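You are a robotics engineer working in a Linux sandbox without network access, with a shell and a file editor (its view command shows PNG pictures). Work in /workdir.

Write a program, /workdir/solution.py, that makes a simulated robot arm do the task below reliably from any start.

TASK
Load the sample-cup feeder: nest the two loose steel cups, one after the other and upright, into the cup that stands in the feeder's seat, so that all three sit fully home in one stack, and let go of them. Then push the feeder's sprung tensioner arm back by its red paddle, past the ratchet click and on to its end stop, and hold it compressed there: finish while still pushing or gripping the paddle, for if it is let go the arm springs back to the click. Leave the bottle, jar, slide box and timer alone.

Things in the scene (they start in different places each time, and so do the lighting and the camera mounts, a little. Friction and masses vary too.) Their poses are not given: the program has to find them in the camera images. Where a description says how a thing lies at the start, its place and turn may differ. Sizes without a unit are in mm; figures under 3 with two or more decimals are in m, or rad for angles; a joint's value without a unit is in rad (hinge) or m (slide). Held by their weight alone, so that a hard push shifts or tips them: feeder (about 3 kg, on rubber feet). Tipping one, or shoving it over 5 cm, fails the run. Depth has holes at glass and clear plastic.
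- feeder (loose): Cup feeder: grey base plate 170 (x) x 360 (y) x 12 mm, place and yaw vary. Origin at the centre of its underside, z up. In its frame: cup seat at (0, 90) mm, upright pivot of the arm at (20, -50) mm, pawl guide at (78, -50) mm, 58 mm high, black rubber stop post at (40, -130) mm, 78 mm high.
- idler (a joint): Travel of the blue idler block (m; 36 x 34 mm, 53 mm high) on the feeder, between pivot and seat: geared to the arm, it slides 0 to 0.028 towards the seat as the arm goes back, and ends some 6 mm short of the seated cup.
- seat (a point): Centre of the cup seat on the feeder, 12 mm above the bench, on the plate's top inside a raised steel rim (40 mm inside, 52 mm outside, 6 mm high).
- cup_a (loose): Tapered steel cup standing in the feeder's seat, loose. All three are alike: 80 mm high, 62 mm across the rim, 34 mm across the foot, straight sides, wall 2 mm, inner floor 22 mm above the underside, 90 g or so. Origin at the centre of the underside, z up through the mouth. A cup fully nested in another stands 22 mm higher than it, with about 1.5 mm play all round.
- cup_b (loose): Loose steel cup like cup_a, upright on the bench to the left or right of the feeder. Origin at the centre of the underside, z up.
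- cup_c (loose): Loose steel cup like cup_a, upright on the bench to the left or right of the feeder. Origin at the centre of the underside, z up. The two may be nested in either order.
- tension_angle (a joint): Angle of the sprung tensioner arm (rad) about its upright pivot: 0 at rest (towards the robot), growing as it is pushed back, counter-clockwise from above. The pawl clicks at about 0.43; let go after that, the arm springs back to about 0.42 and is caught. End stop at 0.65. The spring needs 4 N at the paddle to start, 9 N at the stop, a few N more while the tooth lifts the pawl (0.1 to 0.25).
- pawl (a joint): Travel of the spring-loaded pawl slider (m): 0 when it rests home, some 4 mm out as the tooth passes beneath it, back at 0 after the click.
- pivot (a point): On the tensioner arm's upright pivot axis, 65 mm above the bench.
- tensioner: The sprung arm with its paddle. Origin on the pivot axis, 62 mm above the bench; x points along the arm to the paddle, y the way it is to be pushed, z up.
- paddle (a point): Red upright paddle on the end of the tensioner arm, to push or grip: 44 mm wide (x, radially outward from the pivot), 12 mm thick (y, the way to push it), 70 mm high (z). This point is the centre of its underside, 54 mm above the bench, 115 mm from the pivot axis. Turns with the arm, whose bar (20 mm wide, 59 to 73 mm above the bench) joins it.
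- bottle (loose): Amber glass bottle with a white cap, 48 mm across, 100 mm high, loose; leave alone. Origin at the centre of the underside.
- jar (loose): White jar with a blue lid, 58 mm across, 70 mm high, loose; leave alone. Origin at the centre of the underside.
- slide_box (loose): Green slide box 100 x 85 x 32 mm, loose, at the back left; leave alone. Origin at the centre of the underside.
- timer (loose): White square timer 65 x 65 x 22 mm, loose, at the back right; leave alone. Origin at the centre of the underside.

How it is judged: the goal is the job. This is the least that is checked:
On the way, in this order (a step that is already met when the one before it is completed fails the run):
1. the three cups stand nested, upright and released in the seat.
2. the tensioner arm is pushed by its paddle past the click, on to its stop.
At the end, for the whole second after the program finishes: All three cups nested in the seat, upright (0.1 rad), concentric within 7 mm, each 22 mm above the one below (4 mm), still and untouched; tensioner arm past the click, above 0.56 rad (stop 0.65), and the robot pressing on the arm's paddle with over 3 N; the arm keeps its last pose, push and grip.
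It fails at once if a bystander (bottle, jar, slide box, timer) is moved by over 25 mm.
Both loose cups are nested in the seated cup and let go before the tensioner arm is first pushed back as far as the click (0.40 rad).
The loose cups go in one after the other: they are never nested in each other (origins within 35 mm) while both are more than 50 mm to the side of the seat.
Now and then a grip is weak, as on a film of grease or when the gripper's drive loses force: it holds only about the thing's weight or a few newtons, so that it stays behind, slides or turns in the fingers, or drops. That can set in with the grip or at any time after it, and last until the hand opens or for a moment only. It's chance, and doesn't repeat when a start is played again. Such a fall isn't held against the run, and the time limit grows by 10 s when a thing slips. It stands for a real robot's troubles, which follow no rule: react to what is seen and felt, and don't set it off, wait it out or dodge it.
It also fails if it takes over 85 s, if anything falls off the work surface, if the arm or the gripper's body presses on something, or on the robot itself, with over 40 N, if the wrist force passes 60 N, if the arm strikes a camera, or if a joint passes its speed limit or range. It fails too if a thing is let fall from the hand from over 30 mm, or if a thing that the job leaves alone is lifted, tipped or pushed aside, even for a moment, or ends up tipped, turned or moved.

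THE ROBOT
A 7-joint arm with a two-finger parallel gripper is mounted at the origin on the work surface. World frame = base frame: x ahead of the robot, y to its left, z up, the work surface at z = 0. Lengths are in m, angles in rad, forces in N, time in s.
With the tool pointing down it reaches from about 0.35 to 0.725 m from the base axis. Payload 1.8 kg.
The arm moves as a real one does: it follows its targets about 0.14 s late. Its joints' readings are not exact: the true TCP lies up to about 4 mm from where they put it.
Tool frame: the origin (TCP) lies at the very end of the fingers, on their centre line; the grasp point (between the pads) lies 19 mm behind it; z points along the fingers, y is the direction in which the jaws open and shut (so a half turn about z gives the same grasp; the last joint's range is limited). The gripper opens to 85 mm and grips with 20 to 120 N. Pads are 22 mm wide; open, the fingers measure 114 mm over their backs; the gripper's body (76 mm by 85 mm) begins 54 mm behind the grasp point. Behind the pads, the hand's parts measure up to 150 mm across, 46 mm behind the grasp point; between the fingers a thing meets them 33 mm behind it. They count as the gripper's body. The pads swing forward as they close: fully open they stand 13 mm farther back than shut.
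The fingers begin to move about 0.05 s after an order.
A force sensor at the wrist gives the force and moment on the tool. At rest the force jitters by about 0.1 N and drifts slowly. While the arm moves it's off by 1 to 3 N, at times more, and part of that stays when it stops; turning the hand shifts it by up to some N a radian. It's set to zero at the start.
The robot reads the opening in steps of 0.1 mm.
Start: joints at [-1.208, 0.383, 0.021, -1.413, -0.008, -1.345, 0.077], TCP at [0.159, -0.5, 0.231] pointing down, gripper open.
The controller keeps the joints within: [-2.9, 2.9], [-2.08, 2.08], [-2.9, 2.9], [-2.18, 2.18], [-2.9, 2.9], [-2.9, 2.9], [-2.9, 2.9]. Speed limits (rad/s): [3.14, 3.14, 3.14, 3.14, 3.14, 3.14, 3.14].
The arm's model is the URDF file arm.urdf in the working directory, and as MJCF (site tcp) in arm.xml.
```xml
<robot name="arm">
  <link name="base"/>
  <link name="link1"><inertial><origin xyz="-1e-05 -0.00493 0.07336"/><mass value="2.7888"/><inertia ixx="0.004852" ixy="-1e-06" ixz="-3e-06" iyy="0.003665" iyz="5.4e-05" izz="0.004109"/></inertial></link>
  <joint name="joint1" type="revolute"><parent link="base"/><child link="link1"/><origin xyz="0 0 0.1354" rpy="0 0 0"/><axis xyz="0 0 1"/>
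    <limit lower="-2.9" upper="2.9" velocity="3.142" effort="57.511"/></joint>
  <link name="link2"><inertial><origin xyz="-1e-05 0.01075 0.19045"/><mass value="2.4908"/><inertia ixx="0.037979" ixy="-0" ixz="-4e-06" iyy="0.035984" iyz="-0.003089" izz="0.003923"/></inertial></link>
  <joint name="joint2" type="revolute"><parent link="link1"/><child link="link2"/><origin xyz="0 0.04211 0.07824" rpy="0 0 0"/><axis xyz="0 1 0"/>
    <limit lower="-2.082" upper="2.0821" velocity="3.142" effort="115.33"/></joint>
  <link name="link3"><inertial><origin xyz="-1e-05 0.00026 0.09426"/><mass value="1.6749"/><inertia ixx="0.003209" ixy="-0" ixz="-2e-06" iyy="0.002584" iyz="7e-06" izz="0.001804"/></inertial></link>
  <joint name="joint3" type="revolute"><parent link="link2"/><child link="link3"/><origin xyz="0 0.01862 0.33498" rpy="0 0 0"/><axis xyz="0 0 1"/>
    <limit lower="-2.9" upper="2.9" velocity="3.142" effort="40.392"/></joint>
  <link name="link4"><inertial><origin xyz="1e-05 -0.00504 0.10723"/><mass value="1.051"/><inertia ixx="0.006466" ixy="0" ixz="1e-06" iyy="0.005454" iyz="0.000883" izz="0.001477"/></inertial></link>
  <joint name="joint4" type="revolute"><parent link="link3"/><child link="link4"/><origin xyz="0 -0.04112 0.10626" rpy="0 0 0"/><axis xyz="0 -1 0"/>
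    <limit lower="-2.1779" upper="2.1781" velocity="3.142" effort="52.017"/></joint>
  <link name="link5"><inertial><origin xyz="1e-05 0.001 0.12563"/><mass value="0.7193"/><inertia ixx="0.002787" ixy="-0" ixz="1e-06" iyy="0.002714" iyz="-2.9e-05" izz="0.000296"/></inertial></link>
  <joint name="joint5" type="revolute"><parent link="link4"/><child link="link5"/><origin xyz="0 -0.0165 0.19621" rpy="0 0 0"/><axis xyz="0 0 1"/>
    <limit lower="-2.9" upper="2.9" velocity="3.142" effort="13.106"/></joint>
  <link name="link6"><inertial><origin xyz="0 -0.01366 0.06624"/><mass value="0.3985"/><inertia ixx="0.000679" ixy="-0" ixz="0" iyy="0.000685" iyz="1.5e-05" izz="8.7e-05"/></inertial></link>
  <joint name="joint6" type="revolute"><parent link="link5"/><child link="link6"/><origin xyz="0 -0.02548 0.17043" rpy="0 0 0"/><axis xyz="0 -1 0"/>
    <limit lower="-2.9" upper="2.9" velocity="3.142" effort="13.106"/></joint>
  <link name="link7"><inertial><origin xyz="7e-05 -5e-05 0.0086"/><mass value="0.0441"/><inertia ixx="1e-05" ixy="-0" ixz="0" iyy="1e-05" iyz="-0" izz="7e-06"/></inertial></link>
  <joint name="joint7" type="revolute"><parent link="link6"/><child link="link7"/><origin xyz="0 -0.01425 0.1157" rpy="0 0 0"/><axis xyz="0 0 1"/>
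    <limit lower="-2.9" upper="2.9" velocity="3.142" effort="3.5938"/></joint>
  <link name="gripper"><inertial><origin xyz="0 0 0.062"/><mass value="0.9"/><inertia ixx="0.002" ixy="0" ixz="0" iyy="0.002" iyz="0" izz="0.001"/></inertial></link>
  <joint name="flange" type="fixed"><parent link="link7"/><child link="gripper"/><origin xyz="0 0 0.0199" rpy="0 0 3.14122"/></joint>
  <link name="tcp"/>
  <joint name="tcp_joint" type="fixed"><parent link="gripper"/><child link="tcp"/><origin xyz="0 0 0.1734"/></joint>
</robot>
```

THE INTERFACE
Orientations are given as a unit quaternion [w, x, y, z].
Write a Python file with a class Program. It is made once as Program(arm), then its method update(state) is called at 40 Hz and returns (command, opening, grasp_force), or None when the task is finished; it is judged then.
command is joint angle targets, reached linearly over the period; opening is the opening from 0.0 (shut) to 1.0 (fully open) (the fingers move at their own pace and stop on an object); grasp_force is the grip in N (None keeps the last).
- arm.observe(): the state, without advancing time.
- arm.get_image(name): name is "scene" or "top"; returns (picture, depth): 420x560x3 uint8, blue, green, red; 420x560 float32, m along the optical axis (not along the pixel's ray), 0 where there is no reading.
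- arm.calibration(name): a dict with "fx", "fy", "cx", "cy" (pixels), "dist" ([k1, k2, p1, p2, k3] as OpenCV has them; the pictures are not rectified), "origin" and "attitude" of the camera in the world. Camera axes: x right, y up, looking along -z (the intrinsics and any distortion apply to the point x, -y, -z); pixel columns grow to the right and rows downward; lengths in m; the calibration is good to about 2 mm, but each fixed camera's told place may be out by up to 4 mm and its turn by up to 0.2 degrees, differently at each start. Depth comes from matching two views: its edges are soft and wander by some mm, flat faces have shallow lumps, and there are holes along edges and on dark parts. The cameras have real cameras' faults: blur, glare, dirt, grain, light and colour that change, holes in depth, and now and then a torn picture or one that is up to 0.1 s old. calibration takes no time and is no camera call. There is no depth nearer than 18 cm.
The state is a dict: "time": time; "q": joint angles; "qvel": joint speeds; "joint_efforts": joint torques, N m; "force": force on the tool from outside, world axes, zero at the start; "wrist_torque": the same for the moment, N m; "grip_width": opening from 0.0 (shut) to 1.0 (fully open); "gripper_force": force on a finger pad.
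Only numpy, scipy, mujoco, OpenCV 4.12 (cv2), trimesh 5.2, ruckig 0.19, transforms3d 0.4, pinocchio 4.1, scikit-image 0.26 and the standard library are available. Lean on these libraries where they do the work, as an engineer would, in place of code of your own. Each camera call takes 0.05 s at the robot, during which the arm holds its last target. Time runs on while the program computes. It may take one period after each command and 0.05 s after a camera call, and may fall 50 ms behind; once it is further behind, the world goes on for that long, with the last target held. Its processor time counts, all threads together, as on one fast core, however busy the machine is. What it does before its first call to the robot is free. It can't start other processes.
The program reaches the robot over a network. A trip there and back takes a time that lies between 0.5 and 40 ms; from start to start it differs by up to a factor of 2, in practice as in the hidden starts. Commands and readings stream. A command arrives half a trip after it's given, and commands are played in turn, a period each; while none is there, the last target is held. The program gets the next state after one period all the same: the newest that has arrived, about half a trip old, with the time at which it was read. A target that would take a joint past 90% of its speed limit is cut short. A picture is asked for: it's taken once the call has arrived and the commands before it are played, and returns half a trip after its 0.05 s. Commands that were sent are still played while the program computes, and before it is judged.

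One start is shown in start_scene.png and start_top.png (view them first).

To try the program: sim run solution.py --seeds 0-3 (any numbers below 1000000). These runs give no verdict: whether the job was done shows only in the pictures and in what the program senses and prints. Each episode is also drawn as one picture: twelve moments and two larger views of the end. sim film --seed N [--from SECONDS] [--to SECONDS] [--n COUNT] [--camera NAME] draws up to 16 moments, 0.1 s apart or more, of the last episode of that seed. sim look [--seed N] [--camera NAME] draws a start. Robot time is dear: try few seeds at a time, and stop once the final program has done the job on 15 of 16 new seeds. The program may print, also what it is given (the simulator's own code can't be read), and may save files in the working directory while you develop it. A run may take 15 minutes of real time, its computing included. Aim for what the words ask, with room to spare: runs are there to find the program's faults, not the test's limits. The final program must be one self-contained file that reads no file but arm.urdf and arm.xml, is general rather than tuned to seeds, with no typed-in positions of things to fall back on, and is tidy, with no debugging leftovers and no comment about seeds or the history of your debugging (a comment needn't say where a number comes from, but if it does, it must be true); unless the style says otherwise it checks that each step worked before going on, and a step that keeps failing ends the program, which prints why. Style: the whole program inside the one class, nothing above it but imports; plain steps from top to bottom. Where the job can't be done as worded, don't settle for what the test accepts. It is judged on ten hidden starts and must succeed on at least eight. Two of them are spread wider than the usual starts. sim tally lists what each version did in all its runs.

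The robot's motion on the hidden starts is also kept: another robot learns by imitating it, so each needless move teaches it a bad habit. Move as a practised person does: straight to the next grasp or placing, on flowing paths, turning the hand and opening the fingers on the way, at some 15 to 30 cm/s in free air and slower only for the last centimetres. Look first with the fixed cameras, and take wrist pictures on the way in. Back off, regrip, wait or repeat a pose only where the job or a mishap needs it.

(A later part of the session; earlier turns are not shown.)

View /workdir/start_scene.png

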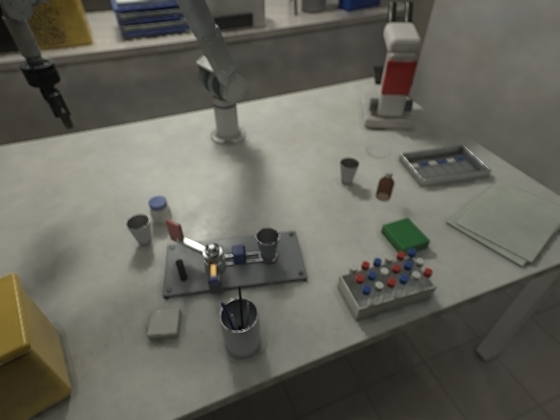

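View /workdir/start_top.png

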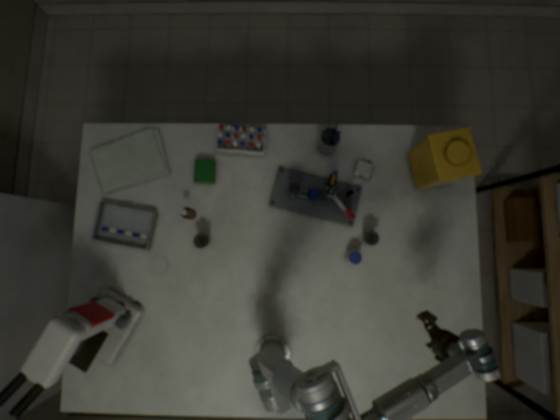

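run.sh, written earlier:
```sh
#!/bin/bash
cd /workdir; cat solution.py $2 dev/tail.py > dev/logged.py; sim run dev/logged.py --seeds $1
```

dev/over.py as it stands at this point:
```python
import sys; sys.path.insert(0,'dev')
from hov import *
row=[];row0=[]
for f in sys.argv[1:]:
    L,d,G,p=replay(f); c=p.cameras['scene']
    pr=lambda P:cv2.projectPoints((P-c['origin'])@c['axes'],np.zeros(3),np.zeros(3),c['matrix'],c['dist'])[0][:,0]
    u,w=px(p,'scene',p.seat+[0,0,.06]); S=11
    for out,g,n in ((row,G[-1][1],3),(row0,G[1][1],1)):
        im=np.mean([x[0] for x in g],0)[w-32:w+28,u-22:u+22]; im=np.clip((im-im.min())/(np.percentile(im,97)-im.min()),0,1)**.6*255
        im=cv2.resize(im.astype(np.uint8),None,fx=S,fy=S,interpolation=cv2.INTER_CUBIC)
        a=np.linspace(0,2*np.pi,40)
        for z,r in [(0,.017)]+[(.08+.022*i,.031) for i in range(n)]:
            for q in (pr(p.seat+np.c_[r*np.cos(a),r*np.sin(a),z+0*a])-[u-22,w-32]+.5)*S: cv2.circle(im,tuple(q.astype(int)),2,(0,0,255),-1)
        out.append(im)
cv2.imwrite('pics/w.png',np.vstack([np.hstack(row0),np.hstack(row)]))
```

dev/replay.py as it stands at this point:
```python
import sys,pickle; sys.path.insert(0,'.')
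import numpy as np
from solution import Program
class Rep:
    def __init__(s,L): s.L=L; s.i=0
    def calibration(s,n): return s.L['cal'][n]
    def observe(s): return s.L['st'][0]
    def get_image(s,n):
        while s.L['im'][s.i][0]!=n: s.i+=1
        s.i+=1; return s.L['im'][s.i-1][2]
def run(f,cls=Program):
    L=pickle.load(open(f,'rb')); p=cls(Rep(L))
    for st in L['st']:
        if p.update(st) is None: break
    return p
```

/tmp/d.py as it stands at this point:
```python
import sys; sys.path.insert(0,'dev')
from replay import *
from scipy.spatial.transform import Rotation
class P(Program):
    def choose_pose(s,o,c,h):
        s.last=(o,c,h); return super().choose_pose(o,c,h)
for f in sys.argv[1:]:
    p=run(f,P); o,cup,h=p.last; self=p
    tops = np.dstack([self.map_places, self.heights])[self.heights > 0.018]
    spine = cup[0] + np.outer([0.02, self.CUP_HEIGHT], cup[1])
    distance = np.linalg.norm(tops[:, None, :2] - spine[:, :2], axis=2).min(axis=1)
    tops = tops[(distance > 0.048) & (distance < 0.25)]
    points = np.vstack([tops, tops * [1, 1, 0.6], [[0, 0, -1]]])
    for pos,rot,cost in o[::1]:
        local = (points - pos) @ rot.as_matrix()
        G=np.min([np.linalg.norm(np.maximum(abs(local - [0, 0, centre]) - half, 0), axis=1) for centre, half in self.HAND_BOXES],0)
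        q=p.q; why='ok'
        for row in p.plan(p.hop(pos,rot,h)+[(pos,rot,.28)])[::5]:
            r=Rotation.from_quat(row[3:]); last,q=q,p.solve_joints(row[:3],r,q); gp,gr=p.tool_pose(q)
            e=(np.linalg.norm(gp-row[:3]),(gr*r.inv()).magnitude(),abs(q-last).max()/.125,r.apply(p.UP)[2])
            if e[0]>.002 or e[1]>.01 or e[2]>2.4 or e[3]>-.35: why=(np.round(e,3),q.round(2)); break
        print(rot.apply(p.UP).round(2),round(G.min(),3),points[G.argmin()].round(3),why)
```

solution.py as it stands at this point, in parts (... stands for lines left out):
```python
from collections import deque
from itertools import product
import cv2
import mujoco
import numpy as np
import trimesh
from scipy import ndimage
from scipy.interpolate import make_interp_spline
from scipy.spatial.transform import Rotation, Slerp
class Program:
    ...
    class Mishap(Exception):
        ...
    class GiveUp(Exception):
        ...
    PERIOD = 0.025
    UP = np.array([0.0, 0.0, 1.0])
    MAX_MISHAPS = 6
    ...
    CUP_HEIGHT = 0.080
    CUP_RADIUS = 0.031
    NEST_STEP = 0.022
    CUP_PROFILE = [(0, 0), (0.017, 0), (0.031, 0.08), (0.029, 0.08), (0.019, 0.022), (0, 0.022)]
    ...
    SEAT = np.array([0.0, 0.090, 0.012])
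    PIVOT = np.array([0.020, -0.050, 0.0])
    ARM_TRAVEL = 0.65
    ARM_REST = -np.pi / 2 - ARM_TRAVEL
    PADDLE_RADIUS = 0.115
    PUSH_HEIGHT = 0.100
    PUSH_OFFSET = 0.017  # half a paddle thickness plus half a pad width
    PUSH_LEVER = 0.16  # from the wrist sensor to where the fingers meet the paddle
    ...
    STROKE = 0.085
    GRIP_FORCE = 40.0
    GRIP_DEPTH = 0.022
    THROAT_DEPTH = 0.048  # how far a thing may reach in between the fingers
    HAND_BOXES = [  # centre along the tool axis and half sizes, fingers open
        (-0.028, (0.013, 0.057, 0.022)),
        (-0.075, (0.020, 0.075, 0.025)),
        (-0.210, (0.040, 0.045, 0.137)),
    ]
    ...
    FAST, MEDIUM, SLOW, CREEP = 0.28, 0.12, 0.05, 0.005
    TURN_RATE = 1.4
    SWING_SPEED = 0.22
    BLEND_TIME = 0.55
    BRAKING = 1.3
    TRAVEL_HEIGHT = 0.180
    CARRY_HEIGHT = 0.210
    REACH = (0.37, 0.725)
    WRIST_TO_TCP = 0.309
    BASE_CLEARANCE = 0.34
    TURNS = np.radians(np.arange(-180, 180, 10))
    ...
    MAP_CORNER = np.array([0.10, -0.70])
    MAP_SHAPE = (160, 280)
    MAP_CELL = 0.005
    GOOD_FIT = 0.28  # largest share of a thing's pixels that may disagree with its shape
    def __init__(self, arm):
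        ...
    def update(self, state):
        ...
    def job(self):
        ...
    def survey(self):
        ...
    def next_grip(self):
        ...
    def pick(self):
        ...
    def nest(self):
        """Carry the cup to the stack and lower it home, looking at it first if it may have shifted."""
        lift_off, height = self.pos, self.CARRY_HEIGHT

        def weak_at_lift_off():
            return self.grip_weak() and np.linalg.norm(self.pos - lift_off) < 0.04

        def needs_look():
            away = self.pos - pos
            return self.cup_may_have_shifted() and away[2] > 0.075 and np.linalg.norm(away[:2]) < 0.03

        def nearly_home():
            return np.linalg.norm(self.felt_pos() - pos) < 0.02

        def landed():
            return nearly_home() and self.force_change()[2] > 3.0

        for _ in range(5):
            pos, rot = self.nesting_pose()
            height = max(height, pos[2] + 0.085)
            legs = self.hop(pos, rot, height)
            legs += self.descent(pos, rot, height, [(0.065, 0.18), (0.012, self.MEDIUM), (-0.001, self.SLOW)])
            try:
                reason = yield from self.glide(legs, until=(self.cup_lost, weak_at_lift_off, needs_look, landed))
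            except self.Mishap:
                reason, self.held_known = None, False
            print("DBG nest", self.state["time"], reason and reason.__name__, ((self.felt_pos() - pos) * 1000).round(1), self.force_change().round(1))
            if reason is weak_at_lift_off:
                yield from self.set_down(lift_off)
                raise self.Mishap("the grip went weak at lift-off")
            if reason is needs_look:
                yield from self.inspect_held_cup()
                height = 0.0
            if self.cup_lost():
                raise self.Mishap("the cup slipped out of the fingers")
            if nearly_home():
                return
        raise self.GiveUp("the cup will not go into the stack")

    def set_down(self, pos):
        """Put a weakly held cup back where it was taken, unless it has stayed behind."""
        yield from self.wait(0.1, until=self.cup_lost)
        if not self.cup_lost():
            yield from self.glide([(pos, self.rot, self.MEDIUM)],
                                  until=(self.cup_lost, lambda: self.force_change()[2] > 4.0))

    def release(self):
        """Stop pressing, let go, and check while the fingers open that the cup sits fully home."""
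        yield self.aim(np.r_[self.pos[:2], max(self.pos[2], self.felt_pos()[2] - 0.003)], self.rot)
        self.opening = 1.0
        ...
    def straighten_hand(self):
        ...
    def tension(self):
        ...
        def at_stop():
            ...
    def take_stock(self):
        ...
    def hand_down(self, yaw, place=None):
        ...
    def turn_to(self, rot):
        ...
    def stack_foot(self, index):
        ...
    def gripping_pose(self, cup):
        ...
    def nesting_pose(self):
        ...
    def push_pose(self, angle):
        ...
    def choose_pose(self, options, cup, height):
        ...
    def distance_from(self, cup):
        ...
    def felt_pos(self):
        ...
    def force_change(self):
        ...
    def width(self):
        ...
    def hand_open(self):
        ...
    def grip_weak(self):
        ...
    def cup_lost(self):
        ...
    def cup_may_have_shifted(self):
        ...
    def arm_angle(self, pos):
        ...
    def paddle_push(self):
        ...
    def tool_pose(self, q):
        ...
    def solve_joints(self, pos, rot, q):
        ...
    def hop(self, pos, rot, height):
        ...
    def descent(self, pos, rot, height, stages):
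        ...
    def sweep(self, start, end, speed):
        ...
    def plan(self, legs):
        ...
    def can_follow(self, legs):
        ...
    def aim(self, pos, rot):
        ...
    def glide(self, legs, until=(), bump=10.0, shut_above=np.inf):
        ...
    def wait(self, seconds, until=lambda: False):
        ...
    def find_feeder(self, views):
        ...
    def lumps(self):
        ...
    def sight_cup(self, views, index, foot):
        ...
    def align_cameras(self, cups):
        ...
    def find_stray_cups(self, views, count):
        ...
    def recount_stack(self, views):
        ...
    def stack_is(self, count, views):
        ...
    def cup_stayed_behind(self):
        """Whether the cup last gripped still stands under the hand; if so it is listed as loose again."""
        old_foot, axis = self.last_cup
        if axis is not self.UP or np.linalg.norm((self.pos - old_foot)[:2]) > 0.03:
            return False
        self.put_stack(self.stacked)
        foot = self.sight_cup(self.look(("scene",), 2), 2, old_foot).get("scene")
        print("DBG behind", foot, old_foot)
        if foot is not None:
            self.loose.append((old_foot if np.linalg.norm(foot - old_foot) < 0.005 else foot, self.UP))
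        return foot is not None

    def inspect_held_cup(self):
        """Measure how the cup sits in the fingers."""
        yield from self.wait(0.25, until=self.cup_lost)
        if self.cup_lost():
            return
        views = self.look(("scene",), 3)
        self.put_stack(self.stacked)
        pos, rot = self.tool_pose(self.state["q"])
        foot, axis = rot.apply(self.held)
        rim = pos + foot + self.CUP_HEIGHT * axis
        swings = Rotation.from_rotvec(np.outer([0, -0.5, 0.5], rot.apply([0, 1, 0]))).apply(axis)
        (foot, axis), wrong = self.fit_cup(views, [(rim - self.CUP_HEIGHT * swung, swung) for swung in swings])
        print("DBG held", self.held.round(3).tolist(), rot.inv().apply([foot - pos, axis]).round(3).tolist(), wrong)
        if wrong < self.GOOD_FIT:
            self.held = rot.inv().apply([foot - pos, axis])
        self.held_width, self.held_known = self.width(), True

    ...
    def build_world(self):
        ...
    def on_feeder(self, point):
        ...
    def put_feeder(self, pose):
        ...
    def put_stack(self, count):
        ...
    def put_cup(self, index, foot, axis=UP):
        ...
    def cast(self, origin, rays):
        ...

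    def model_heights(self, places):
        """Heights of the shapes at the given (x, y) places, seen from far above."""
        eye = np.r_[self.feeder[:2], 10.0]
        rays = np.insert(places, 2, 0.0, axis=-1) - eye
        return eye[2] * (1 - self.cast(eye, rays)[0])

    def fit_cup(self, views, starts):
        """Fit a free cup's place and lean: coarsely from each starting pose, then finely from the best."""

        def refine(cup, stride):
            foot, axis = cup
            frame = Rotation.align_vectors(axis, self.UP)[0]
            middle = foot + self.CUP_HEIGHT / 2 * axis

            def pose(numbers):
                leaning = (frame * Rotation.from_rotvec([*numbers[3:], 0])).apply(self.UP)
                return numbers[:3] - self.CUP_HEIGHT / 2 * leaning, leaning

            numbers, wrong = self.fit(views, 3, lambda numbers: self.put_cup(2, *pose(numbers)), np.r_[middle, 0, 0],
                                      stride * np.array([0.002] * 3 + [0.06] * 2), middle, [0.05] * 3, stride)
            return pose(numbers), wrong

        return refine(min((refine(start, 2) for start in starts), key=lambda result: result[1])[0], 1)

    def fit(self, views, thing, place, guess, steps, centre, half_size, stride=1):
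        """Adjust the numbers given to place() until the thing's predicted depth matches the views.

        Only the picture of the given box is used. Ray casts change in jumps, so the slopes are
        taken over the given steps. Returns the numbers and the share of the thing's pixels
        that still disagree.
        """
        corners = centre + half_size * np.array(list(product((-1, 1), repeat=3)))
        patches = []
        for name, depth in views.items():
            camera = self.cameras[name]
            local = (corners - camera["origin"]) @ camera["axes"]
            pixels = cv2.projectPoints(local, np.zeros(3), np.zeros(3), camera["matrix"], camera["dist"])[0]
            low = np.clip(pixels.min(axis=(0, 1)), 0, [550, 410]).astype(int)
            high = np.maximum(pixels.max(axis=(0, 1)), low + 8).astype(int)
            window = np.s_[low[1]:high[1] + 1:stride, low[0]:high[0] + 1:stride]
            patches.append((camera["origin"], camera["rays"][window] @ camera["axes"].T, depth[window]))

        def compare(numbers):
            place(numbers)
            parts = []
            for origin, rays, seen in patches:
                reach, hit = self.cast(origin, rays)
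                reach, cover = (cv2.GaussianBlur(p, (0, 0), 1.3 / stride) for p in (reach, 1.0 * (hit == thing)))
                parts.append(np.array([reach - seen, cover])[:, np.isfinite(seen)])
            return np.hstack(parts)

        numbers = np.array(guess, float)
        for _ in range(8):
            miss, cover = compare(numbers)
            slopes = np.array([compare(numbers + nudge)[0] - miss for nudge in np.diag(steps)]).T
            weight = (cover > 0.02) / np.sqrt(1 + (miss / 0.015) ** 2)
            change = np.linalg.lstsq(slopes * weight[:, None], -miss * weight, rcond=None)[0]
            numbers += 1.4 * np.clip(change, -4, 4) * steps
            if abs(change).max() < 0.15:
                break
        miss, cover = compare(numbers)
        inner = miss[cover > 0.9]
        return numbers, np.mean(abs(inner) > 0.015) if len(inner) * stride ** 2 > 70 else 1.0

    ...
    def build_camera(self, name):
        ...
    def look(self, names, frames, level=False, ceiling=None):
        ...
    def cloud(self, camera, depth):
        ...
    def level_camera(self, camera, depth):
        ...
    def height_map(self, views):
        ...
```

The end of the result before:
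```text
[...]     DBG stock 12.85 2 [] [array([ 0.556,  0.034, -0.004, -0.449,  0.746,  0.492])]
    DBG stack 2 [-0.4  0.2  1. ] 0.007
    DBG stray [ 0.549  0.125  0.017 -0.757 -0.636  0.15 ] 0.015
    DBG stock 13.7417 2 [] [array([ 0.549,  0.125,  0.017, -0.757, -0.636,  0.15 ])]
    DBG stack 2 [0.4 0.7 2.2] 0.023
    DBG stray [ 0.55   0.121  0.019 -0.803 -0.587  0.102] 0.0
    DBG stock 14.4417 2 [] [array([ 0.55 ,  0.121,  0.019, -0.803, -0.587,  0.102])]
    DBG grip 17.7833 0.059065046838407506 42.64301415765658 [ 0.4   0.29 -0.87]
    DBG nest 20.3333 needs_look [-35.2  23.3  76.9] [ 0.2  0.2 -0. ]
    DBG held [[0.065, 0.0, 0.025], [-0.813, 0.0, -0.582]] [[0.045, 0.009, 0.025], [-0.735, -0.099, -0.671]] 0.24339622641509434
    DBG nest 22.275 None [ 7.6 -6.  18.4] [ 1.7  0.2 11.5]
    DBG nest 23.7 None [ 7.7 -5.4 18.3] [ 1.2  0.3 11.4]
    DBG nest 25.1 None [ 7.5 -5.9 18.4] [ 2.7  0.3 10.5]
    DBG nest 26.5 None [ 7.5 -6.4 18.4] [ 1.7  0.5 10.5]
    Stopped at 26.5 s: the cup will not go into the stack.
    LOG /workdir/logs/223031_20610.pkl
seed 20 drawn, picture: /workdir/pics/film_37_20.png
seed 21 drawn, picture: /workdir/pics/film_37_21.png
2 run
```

```bash
cd /workdir; python - <<'E'
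s=open('solution.py').read()
def swap(start,end,new):
    global s
    a=s.index(start); b=s.index(end,a); s=s[:a]+new+s[b:]
def rep(a,b):
    global s
    assert s.count(a)==1,(s.count(a),a); s=s.replace(a,b)
swap('        def needs_look():','    def set_down','''        def needs_look():
            away = self.pos - pos
            return self.cup_may_have_shifted() and away[2] > 0.075 and np.linalg.norm(away[:2]) < 0.04

        def nearly_home():
            away = self.felt_pos() - pos
            return away[2] < 0.02 and np.linalg.norm(away[:2]) < 0.015

        def landed():
            return nearly_home() and self.force_change()[2] > 3.0

        for _ in range(6):
            pos, rot = self.nesting_pose()
            height = max(height, pos[2] + 0.09)
            legs, tests = self.hop(pos, rot, height), [self.cup_lost, weak_at_lift_off]
            if self.held_known:
                legs += self.descent(pos, rot, height, [(0.065, 0.18), (0.012, self.MEDIUM), (-0.001, self.SLOW)])
                tests += [needs_look, landed]
            try:
                reason, bumped = (yield from self.glide(legs, until=tests)), False
            except self.Mishap:
                reason, bumped = None, True
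            print("DBG nest", self.state["time"], reason and reason.__name__, bumped, ((self.felt_pos() - pos) * 1000).round(1), self.force_change().round(1))
            if reason is weak_at_lift_off:
                yield from self.set_down(lift_off)
                raise self.Mishap("the grip went weak at lift-off")
            if self.cup_lost():
                raise self.Mishap("the cup slipped out of the fingers")
            if nearly_home():
                return
            if bumped:
                self.held_known = False
            else:
                yield from self.inspect_held_cup()
                height = 0.0
        raise self.GiveUp("the cup will not go into the stack")

''')
rep('''        """Measure how the cup sits in the fingers."""
        yield from self.wait(0.25, until=self.cup_lost)
        if self.cup_lost():
            return
''','''        """Measure how the cup leans and sits sideways in the fingers; how low it hangs is left to feel."""
        yield from self.wait(0.2, until=self.cup_lost)
        if self.cup_lost():
            raise self.Mishap("the cup slipped out of the fingers")
''')
rep('''        (foot, axis), wrong = self.fit_cup(views, [(rim - self.CUP_HEIGHT * swung, swung) for swung in swings])
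''','''        starts = [(rim - self.CUP_HEIGHT * swung, swung) for swung in swings]
        (foot, axis), wrong = self.fit_cup(views, starts, lengthwise=False)
''')
swap('    def fit_cup(','    def fit(self','''    def fit_cup(self, views, starts, lengthwise=True):
        """Fit a free cup's place and lean: coarsely from each starting pose, then finely from the best."""
        steps = np.array([0.002, 0.002, 0.002 if lengthwise else 0.0, 0.06, 0.06])

        def refine(cup, stride):
            foot, axis = cup
            frame = Rotation.align_vectors(axis, self.UP)[0]
            middle = foot + self.CUP_HEIGHT / 2 * axis

            def pose(numbers):
                leaning = (frame * Rotation.from_rotvec([*numbers[3:], 0])).apply(self.UP)
                return middle + frame.apply(numbers[:3]) - self.CUP_HEIGHT / 2 * leaning, leaning

            numbers, wrong = self.fit(views, 3, lambda numbers: self.put_cup(2, *pose(numbers)), np.zeros(5),
                                      stride * steps, middle, [0.05] * 3, stride)
            return pose(numbers), wrong

        best, _ = min((refine(start, 2) for start in starts), key=lambda result: result[1])
        return refine(best, 1)

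''')
open('solution.py','w').write(s)
E
dev/run.sh 20-21 dev/d_b.py | grep -v "DBG align"
```

```text
seed 20: ran (16.42 s, 1.47 s of it while the program computed)
  peaks (forces smoothed over 0.04 s; joint_speed as a share of its limit): {'wrist_N': 9.84, 'joint_speed': 0.22}
  printed:
    DBG [ 0.6521 -0.0539  0.0179] [0.6504 0.0361 0.012 ] [array([0.3986, 0.2488, 0.    ]), array([ 0.5232, -0.3685,  0.    ])]
    DBG grip 3.525 0.058282728337236536 44.48172960430384 [-0. -0. -1.]
    DBG nest 7.025 landed False [0.2 0.2 1.6] [-0.4  0.4  4. ]
    DBG stack 2 [0.1 0.1 0.2] 0.011
    DBG grip 10.2417 0.058282728337236536 43.583733066916466 [-0. -0. -1.]
    INJECT 11.5167 [0.502 0.162 0.21 ]
    DBG nest 12.0167 cup_lost False [-81.7  67.6  95.2] [ 0.  -1.1 -0.2]
    Mishap at 12.0 s: the cup slipped out of the fingers.
    DBG stack 2 [-1.1 -0.1  0. ] 0.03
    DBG stray [ 0.477  0.13   0.011 -0.468 -0.822  0.324] 0.104
    DBG stock 12.5167 2 [] [array([ 0.477,  0.13 ,  0.011, -0.468, -0.822,  0.324])]
    DBG stack 2 [-2.3 -0.6  0.5] 0.003
    DBG stray [ 0.451  0.144  0.012 -0.598 -0.755  0.27 ] 0.003
    DBG stock 13.15 2 [] [array([ 0.451,  0.144,  0.012, -0.598, -0.755,  0.27 ])]
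    DBG stack 2 [-0.7 -0.7 -0.1] 0.047
    DBG stray [ 0.458  0.139  0.014 -0.646 -0.73   0.223] 0.0
    DBG stock 13.7917 2 [] [array([ 0.458,  0.139,  0.014, -0.646, -0.73 ,  0.223])]
    DBG stack 2 [-0.4 -0.2 -0.3] 0.033
    DBG stray [ 0.454  0.14   0.015 -0.593 -0.761  0.265] 0.0
    DBG stock 14.4333 2 [] [array([ 0.454,  0.14 ,  0.015, -0.593, -0.761,  0.265])]
    Stopped at 14.4 s: a cup lies where the hand cannot grip it.
    LOG /workdir/logs/223113_25199.pkl
seed 21: ran (33.95 s, 1.12 s of it while the program computed)
  peaks (forces smoothed over 0.04 s; joint_speed as a share of its limit): {'wrist_N': 14.96, 'joint_speed': 0.75}
  printed:
    DBG [ 0.6292 -0.0872 -0.331 ] [ 0.6584 -0.0021  0.012 ] [array([ 0.3844, -0.2507,  0.    ]), array([0.4444, 0.2452, 0.    ])]
    DBG grip 3.2833 0.059065046838407506 41.81032162159681 [-0. -0. -1.]
    DBG nest 3.5333 weak_at_lift_off False [-275.  -248.8  -33.6] [ 0.5  0.3 -0.4]
    Mishap at 4.2 s: the grip went weak at lift-off.
    DBG behind [ 0.37790359 -0.25487112  0.        ] [ 0.38437726 -0.25067729  0.        ]
    DBG grip 5.4333 0.05815234192037472 42.99008171539754 [-0. -0. -1.]
    DBG nest 5.7833 weak_at_lift_off False [-283.6 -251.1  -28. ] [ 0.5 -0.5 -1.8]
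    Mishap at 6.6 s: the grip went weak at lift-off.
    DBG behind [ 0.37521038 -0.25688796  0.        ] [ 0.37790359 -0.25487112  0.        ]
    DBG grip 7.75 0.058021955503512884 42.96998230274767 [-0. -0. -1.]
    DBG nest 11.175 landed False [ 0.4 -0.1  1. ] [-0.1  0.2  3.4]
    DBG stack 2 [ 0.8 -2.6  3. ] 0.0
    DBG grip 14.4 0.05841311475409837 42.83190909773111 [-0. -0. -1.]
    INJECT 15.65 [0.528 0.148 0.21 ]
    DBG nest 16.15 cup_lost False [-72.6  80.8  95.5] [-0.3 -0.1 -0.4]
    Mishap at 16.1 s: the cup slipped out of the fingers.
    DBG stack 2 [ 0.8 -0.   2. ] 0.025
    DBG stray [ 0.559  0.125  0.018  0.714 -0.595  0.369] 0.028
    DBG stock 16.65 2 [] [array([ 0.559,  0.125,  0.018,  0.714, -0.595,  0.369])]
    DBG stack 2 [0.4 0.1 1.4] 0.007
    DBG stray [ 0.557  0.123  0.019  0.733 -0.588  0.342] 0.046
    DBG stock 17.3667 2 [] [array([ 0.557,  0.123,  0.019,  0.733, -0.588,  0.342])]
    DBG grip 19.8417 0.05893466042154567 42.43975553428754 [ 0.02 -0.02 -1.  ]
    DBG nest 22.6667 None False [ 0.2 -1.7 93.4] [ 0.6 -0.4  0. ]
    DBG held [[-0.076, -0.0, 0.007], [0.949, 0.0, -0.315]] [[-0.074, 0.003, 0.012], [0.907, -0.013, -0.422]] 0.05935251798561151
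    DBG nest 24.7417 None False [ 0.3 -0.8 -0.1] [-0.3 -0.  -0.2]
    DBG stack 3 [-0.8  1.3  0.6] 0.016
    DBG stop 32.6417 True 0.7188954045207772 0.6684978276847232 10.742382210416393 8.693641342495614 [-9.7  4.6 10.9]
    Done: three cups nested, tensioner held on its stop.
    LOG /workdir/logs/223162_25201.pkl
seed 20 drawn, picture: /workdir/pics/film_39_20.png
seed 21 drawn, picture: /workdir/pics/film_39_21.png
2 run
```

```bash
cd /workdir; export OMP_NUM_THREADS=1 OPENBLAS_NUM_THREADS=1; sed -i 's/np.linalg.norm(foot - old_foot) < 0.005/np.linalg.norm(foot - old_foot) < 0.01/' solution.py; sed -i 's/s.i+=1; return s.L/s.i+=1; s.i-=6*(s.i>=len(s.L["im"])); return s.L/' dev/replay.py; sed -i 's/distance < 0.25/distance < 0.36/; s/>-.35/>.05/' /tmp/d.py; cat >> /tmp/d.py <<'E'
import cv2
cv2.imwrite('pics/w.png',cv2.resize(cv2.applyColorMap(np.clip((p.heights[::-1,::-1]+.01)/.13*255,0,255).astype(np.uint8),cv2.COLORMAP_TURBO),None,fx=5,fy=5,interpolation=0))
E
python /tmp/d.py logs/223113_25199.pkl | tail -26
```

View /workdir/pics/w.png

```text
DBG stray [ 0.458  0.139  0.014 -0.646 -0.73   0.223] 0.0
DBG stock 13.7917 2 [] [array([ 0.458,  0.139,  0.014, -0.646, -0.73 ,  0.223])]
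DBG stack 2 [-1.4 -0.7 -0.3] 0.042
DBG stray [ 0.456  0.14   0.014 -0.619 -0.752  0.228] 0.007
DBG stock 14.4333 2 [] [array([ 0.456,  0.14 ,  0.014, -0.619, -0.752,  0.228])]
Stopped at 14.4 s: a cup lies where the hand cannot grip it.
[ 0.58  0.7  -0.42] 0.0 [0.363 0.113 0.035] (array([ 0.029,  0.054,  1.049, -0.5  ]), array([-0.39,  0.24, -0.01, -2.14,  1.35, -1.06,  0.72]))
[ 0.58  0.7  -0.42] 0.0 [0.363 0.113 0.035] (array([ 0.   ,  0.   ,  2.636, -0.833]), array([ 0.16,  0.09,  0.01, -2.02,  0.33, -0.48, -0.08]))
[ 0.53  0.65 -0.55] 0.0 [0.363 0.113 0.035] (array([ 0.02 ,  0.036,  1.118, -0.602]), array([-0.31,  0.17, -0.01, -2.14,  1.23, -0.95,  0.93]))
[ 0.53  0.65 -0.55] 0.0 [0.363 0.113 0.035] (array([ 0.   ,  0.   ,  3.065, -0.836]), array([ 0.13,  0.08,  0.01, -2.03,  0.4 , -0.52, -0.28]))
[ 0.47  0.58 -0.67] 0.0 [0.363 0.113 0.035] (array([ 0.024,  0.04 ,  0.998, -0.688]), array([-0.23,  0.11, -0.01, -2.14,  1.12, -0.84,  1.15]))
[ 0.47  0.58 -0.67] 0.0 [0.363 0.113 0.035] (array([ 0.   ,  0.   ,  2.9  , -0.862]), array([ 0.13,  0.09,  0.01, -2.  ,  0.37, -0.59, -0.33]))
[ 0.41  0.49 -0.77] 0.0 [0.363 0.113 0.035] (array([ 0.038,  0.062,  0.865, -0.772]), array([-0.14,  0.12, -0.01, -2.14,  1.01, -0.7 ,  1.35]))
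[ 0.41  0.49 -0.77] 0.0 [0.363 0.113 0.035] (array([ 0.   ,  0.   ,  2.461, -0.9  ]), array([ 0.14,  0.11,  0.01, -1.95,  0.28, -0.68, -0.28]))
[ 0.33  0.4  -0.86] 0.0 [0.363 0.113 0.035] (array([ 0.009,  0.015,  0.674, -0.858]), array([-0.01,  0.12, -0.01, -2.14,  0.73, -0.66,  1.69]))
[ 0.33  0.4  -0.86] 0.0 [0.363 0.113 0.035] (array([ 0.   ,  0.   ,  2.458, -0.891]), array([ 0.07,  0.06,  0.01, -2.02,  0.44, -0.73, -0.83]))
[ 0.24  0.29 -0.92] 0.0 [0.363 0.113 0.035] (array([ 0.004,  0.006,  0.744, -0.924]), array([ 0.09,  0.2 , -0.01, -2.14,  0.53, -0.58,  1.93]))
[ 0.24  0.29 -0.92] 0.0 [0.363 0.113 0.035] (array([ 0.007,  0.011,  0.743, -0.924]), array([ 0.07,  0.2 ,  0.01, -2.14,  0.53, -0.57, -1.22]))
[ 0.15  0.18 -0.97] 0.0 [0.363 0.113 0.035] (array([ 0.003,  0.004,  0.548, -0.971]), array([ 0.17,  0.35, -0.01, -2.14,  0.34, -0.49,  2.14]))
[ 0.15  0.18 -0.97] 0.0 [0.363 0.113 0.035] (array([ 0.005,  0.008,  0.529, -0.971]), array([ 0.16,  0.35,  0.01, -2.14,  0.34, -0.48, -1.  ]))
[ 0.06  0.07 -1.  ] 0.0 [0.363 0.113 0.035] ok
[ 0.06  0.07 -1.  ] 0.0 [0.363 0.113 0.035] ok
[-0.04 -0.05 -1.  ] 0.0 [0.363 0.113 0.035] ok
[-0.04 -0.05 -1.  ] 0.0 [0.363 0.113 0.035] ok
[-0.13 -0.16 -0.98] 0.0 [0.363 0.113 0.035] ok
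[-0.13 -0.16 -0.98] 0.0 [0.363 0.113 0.035] ok
```

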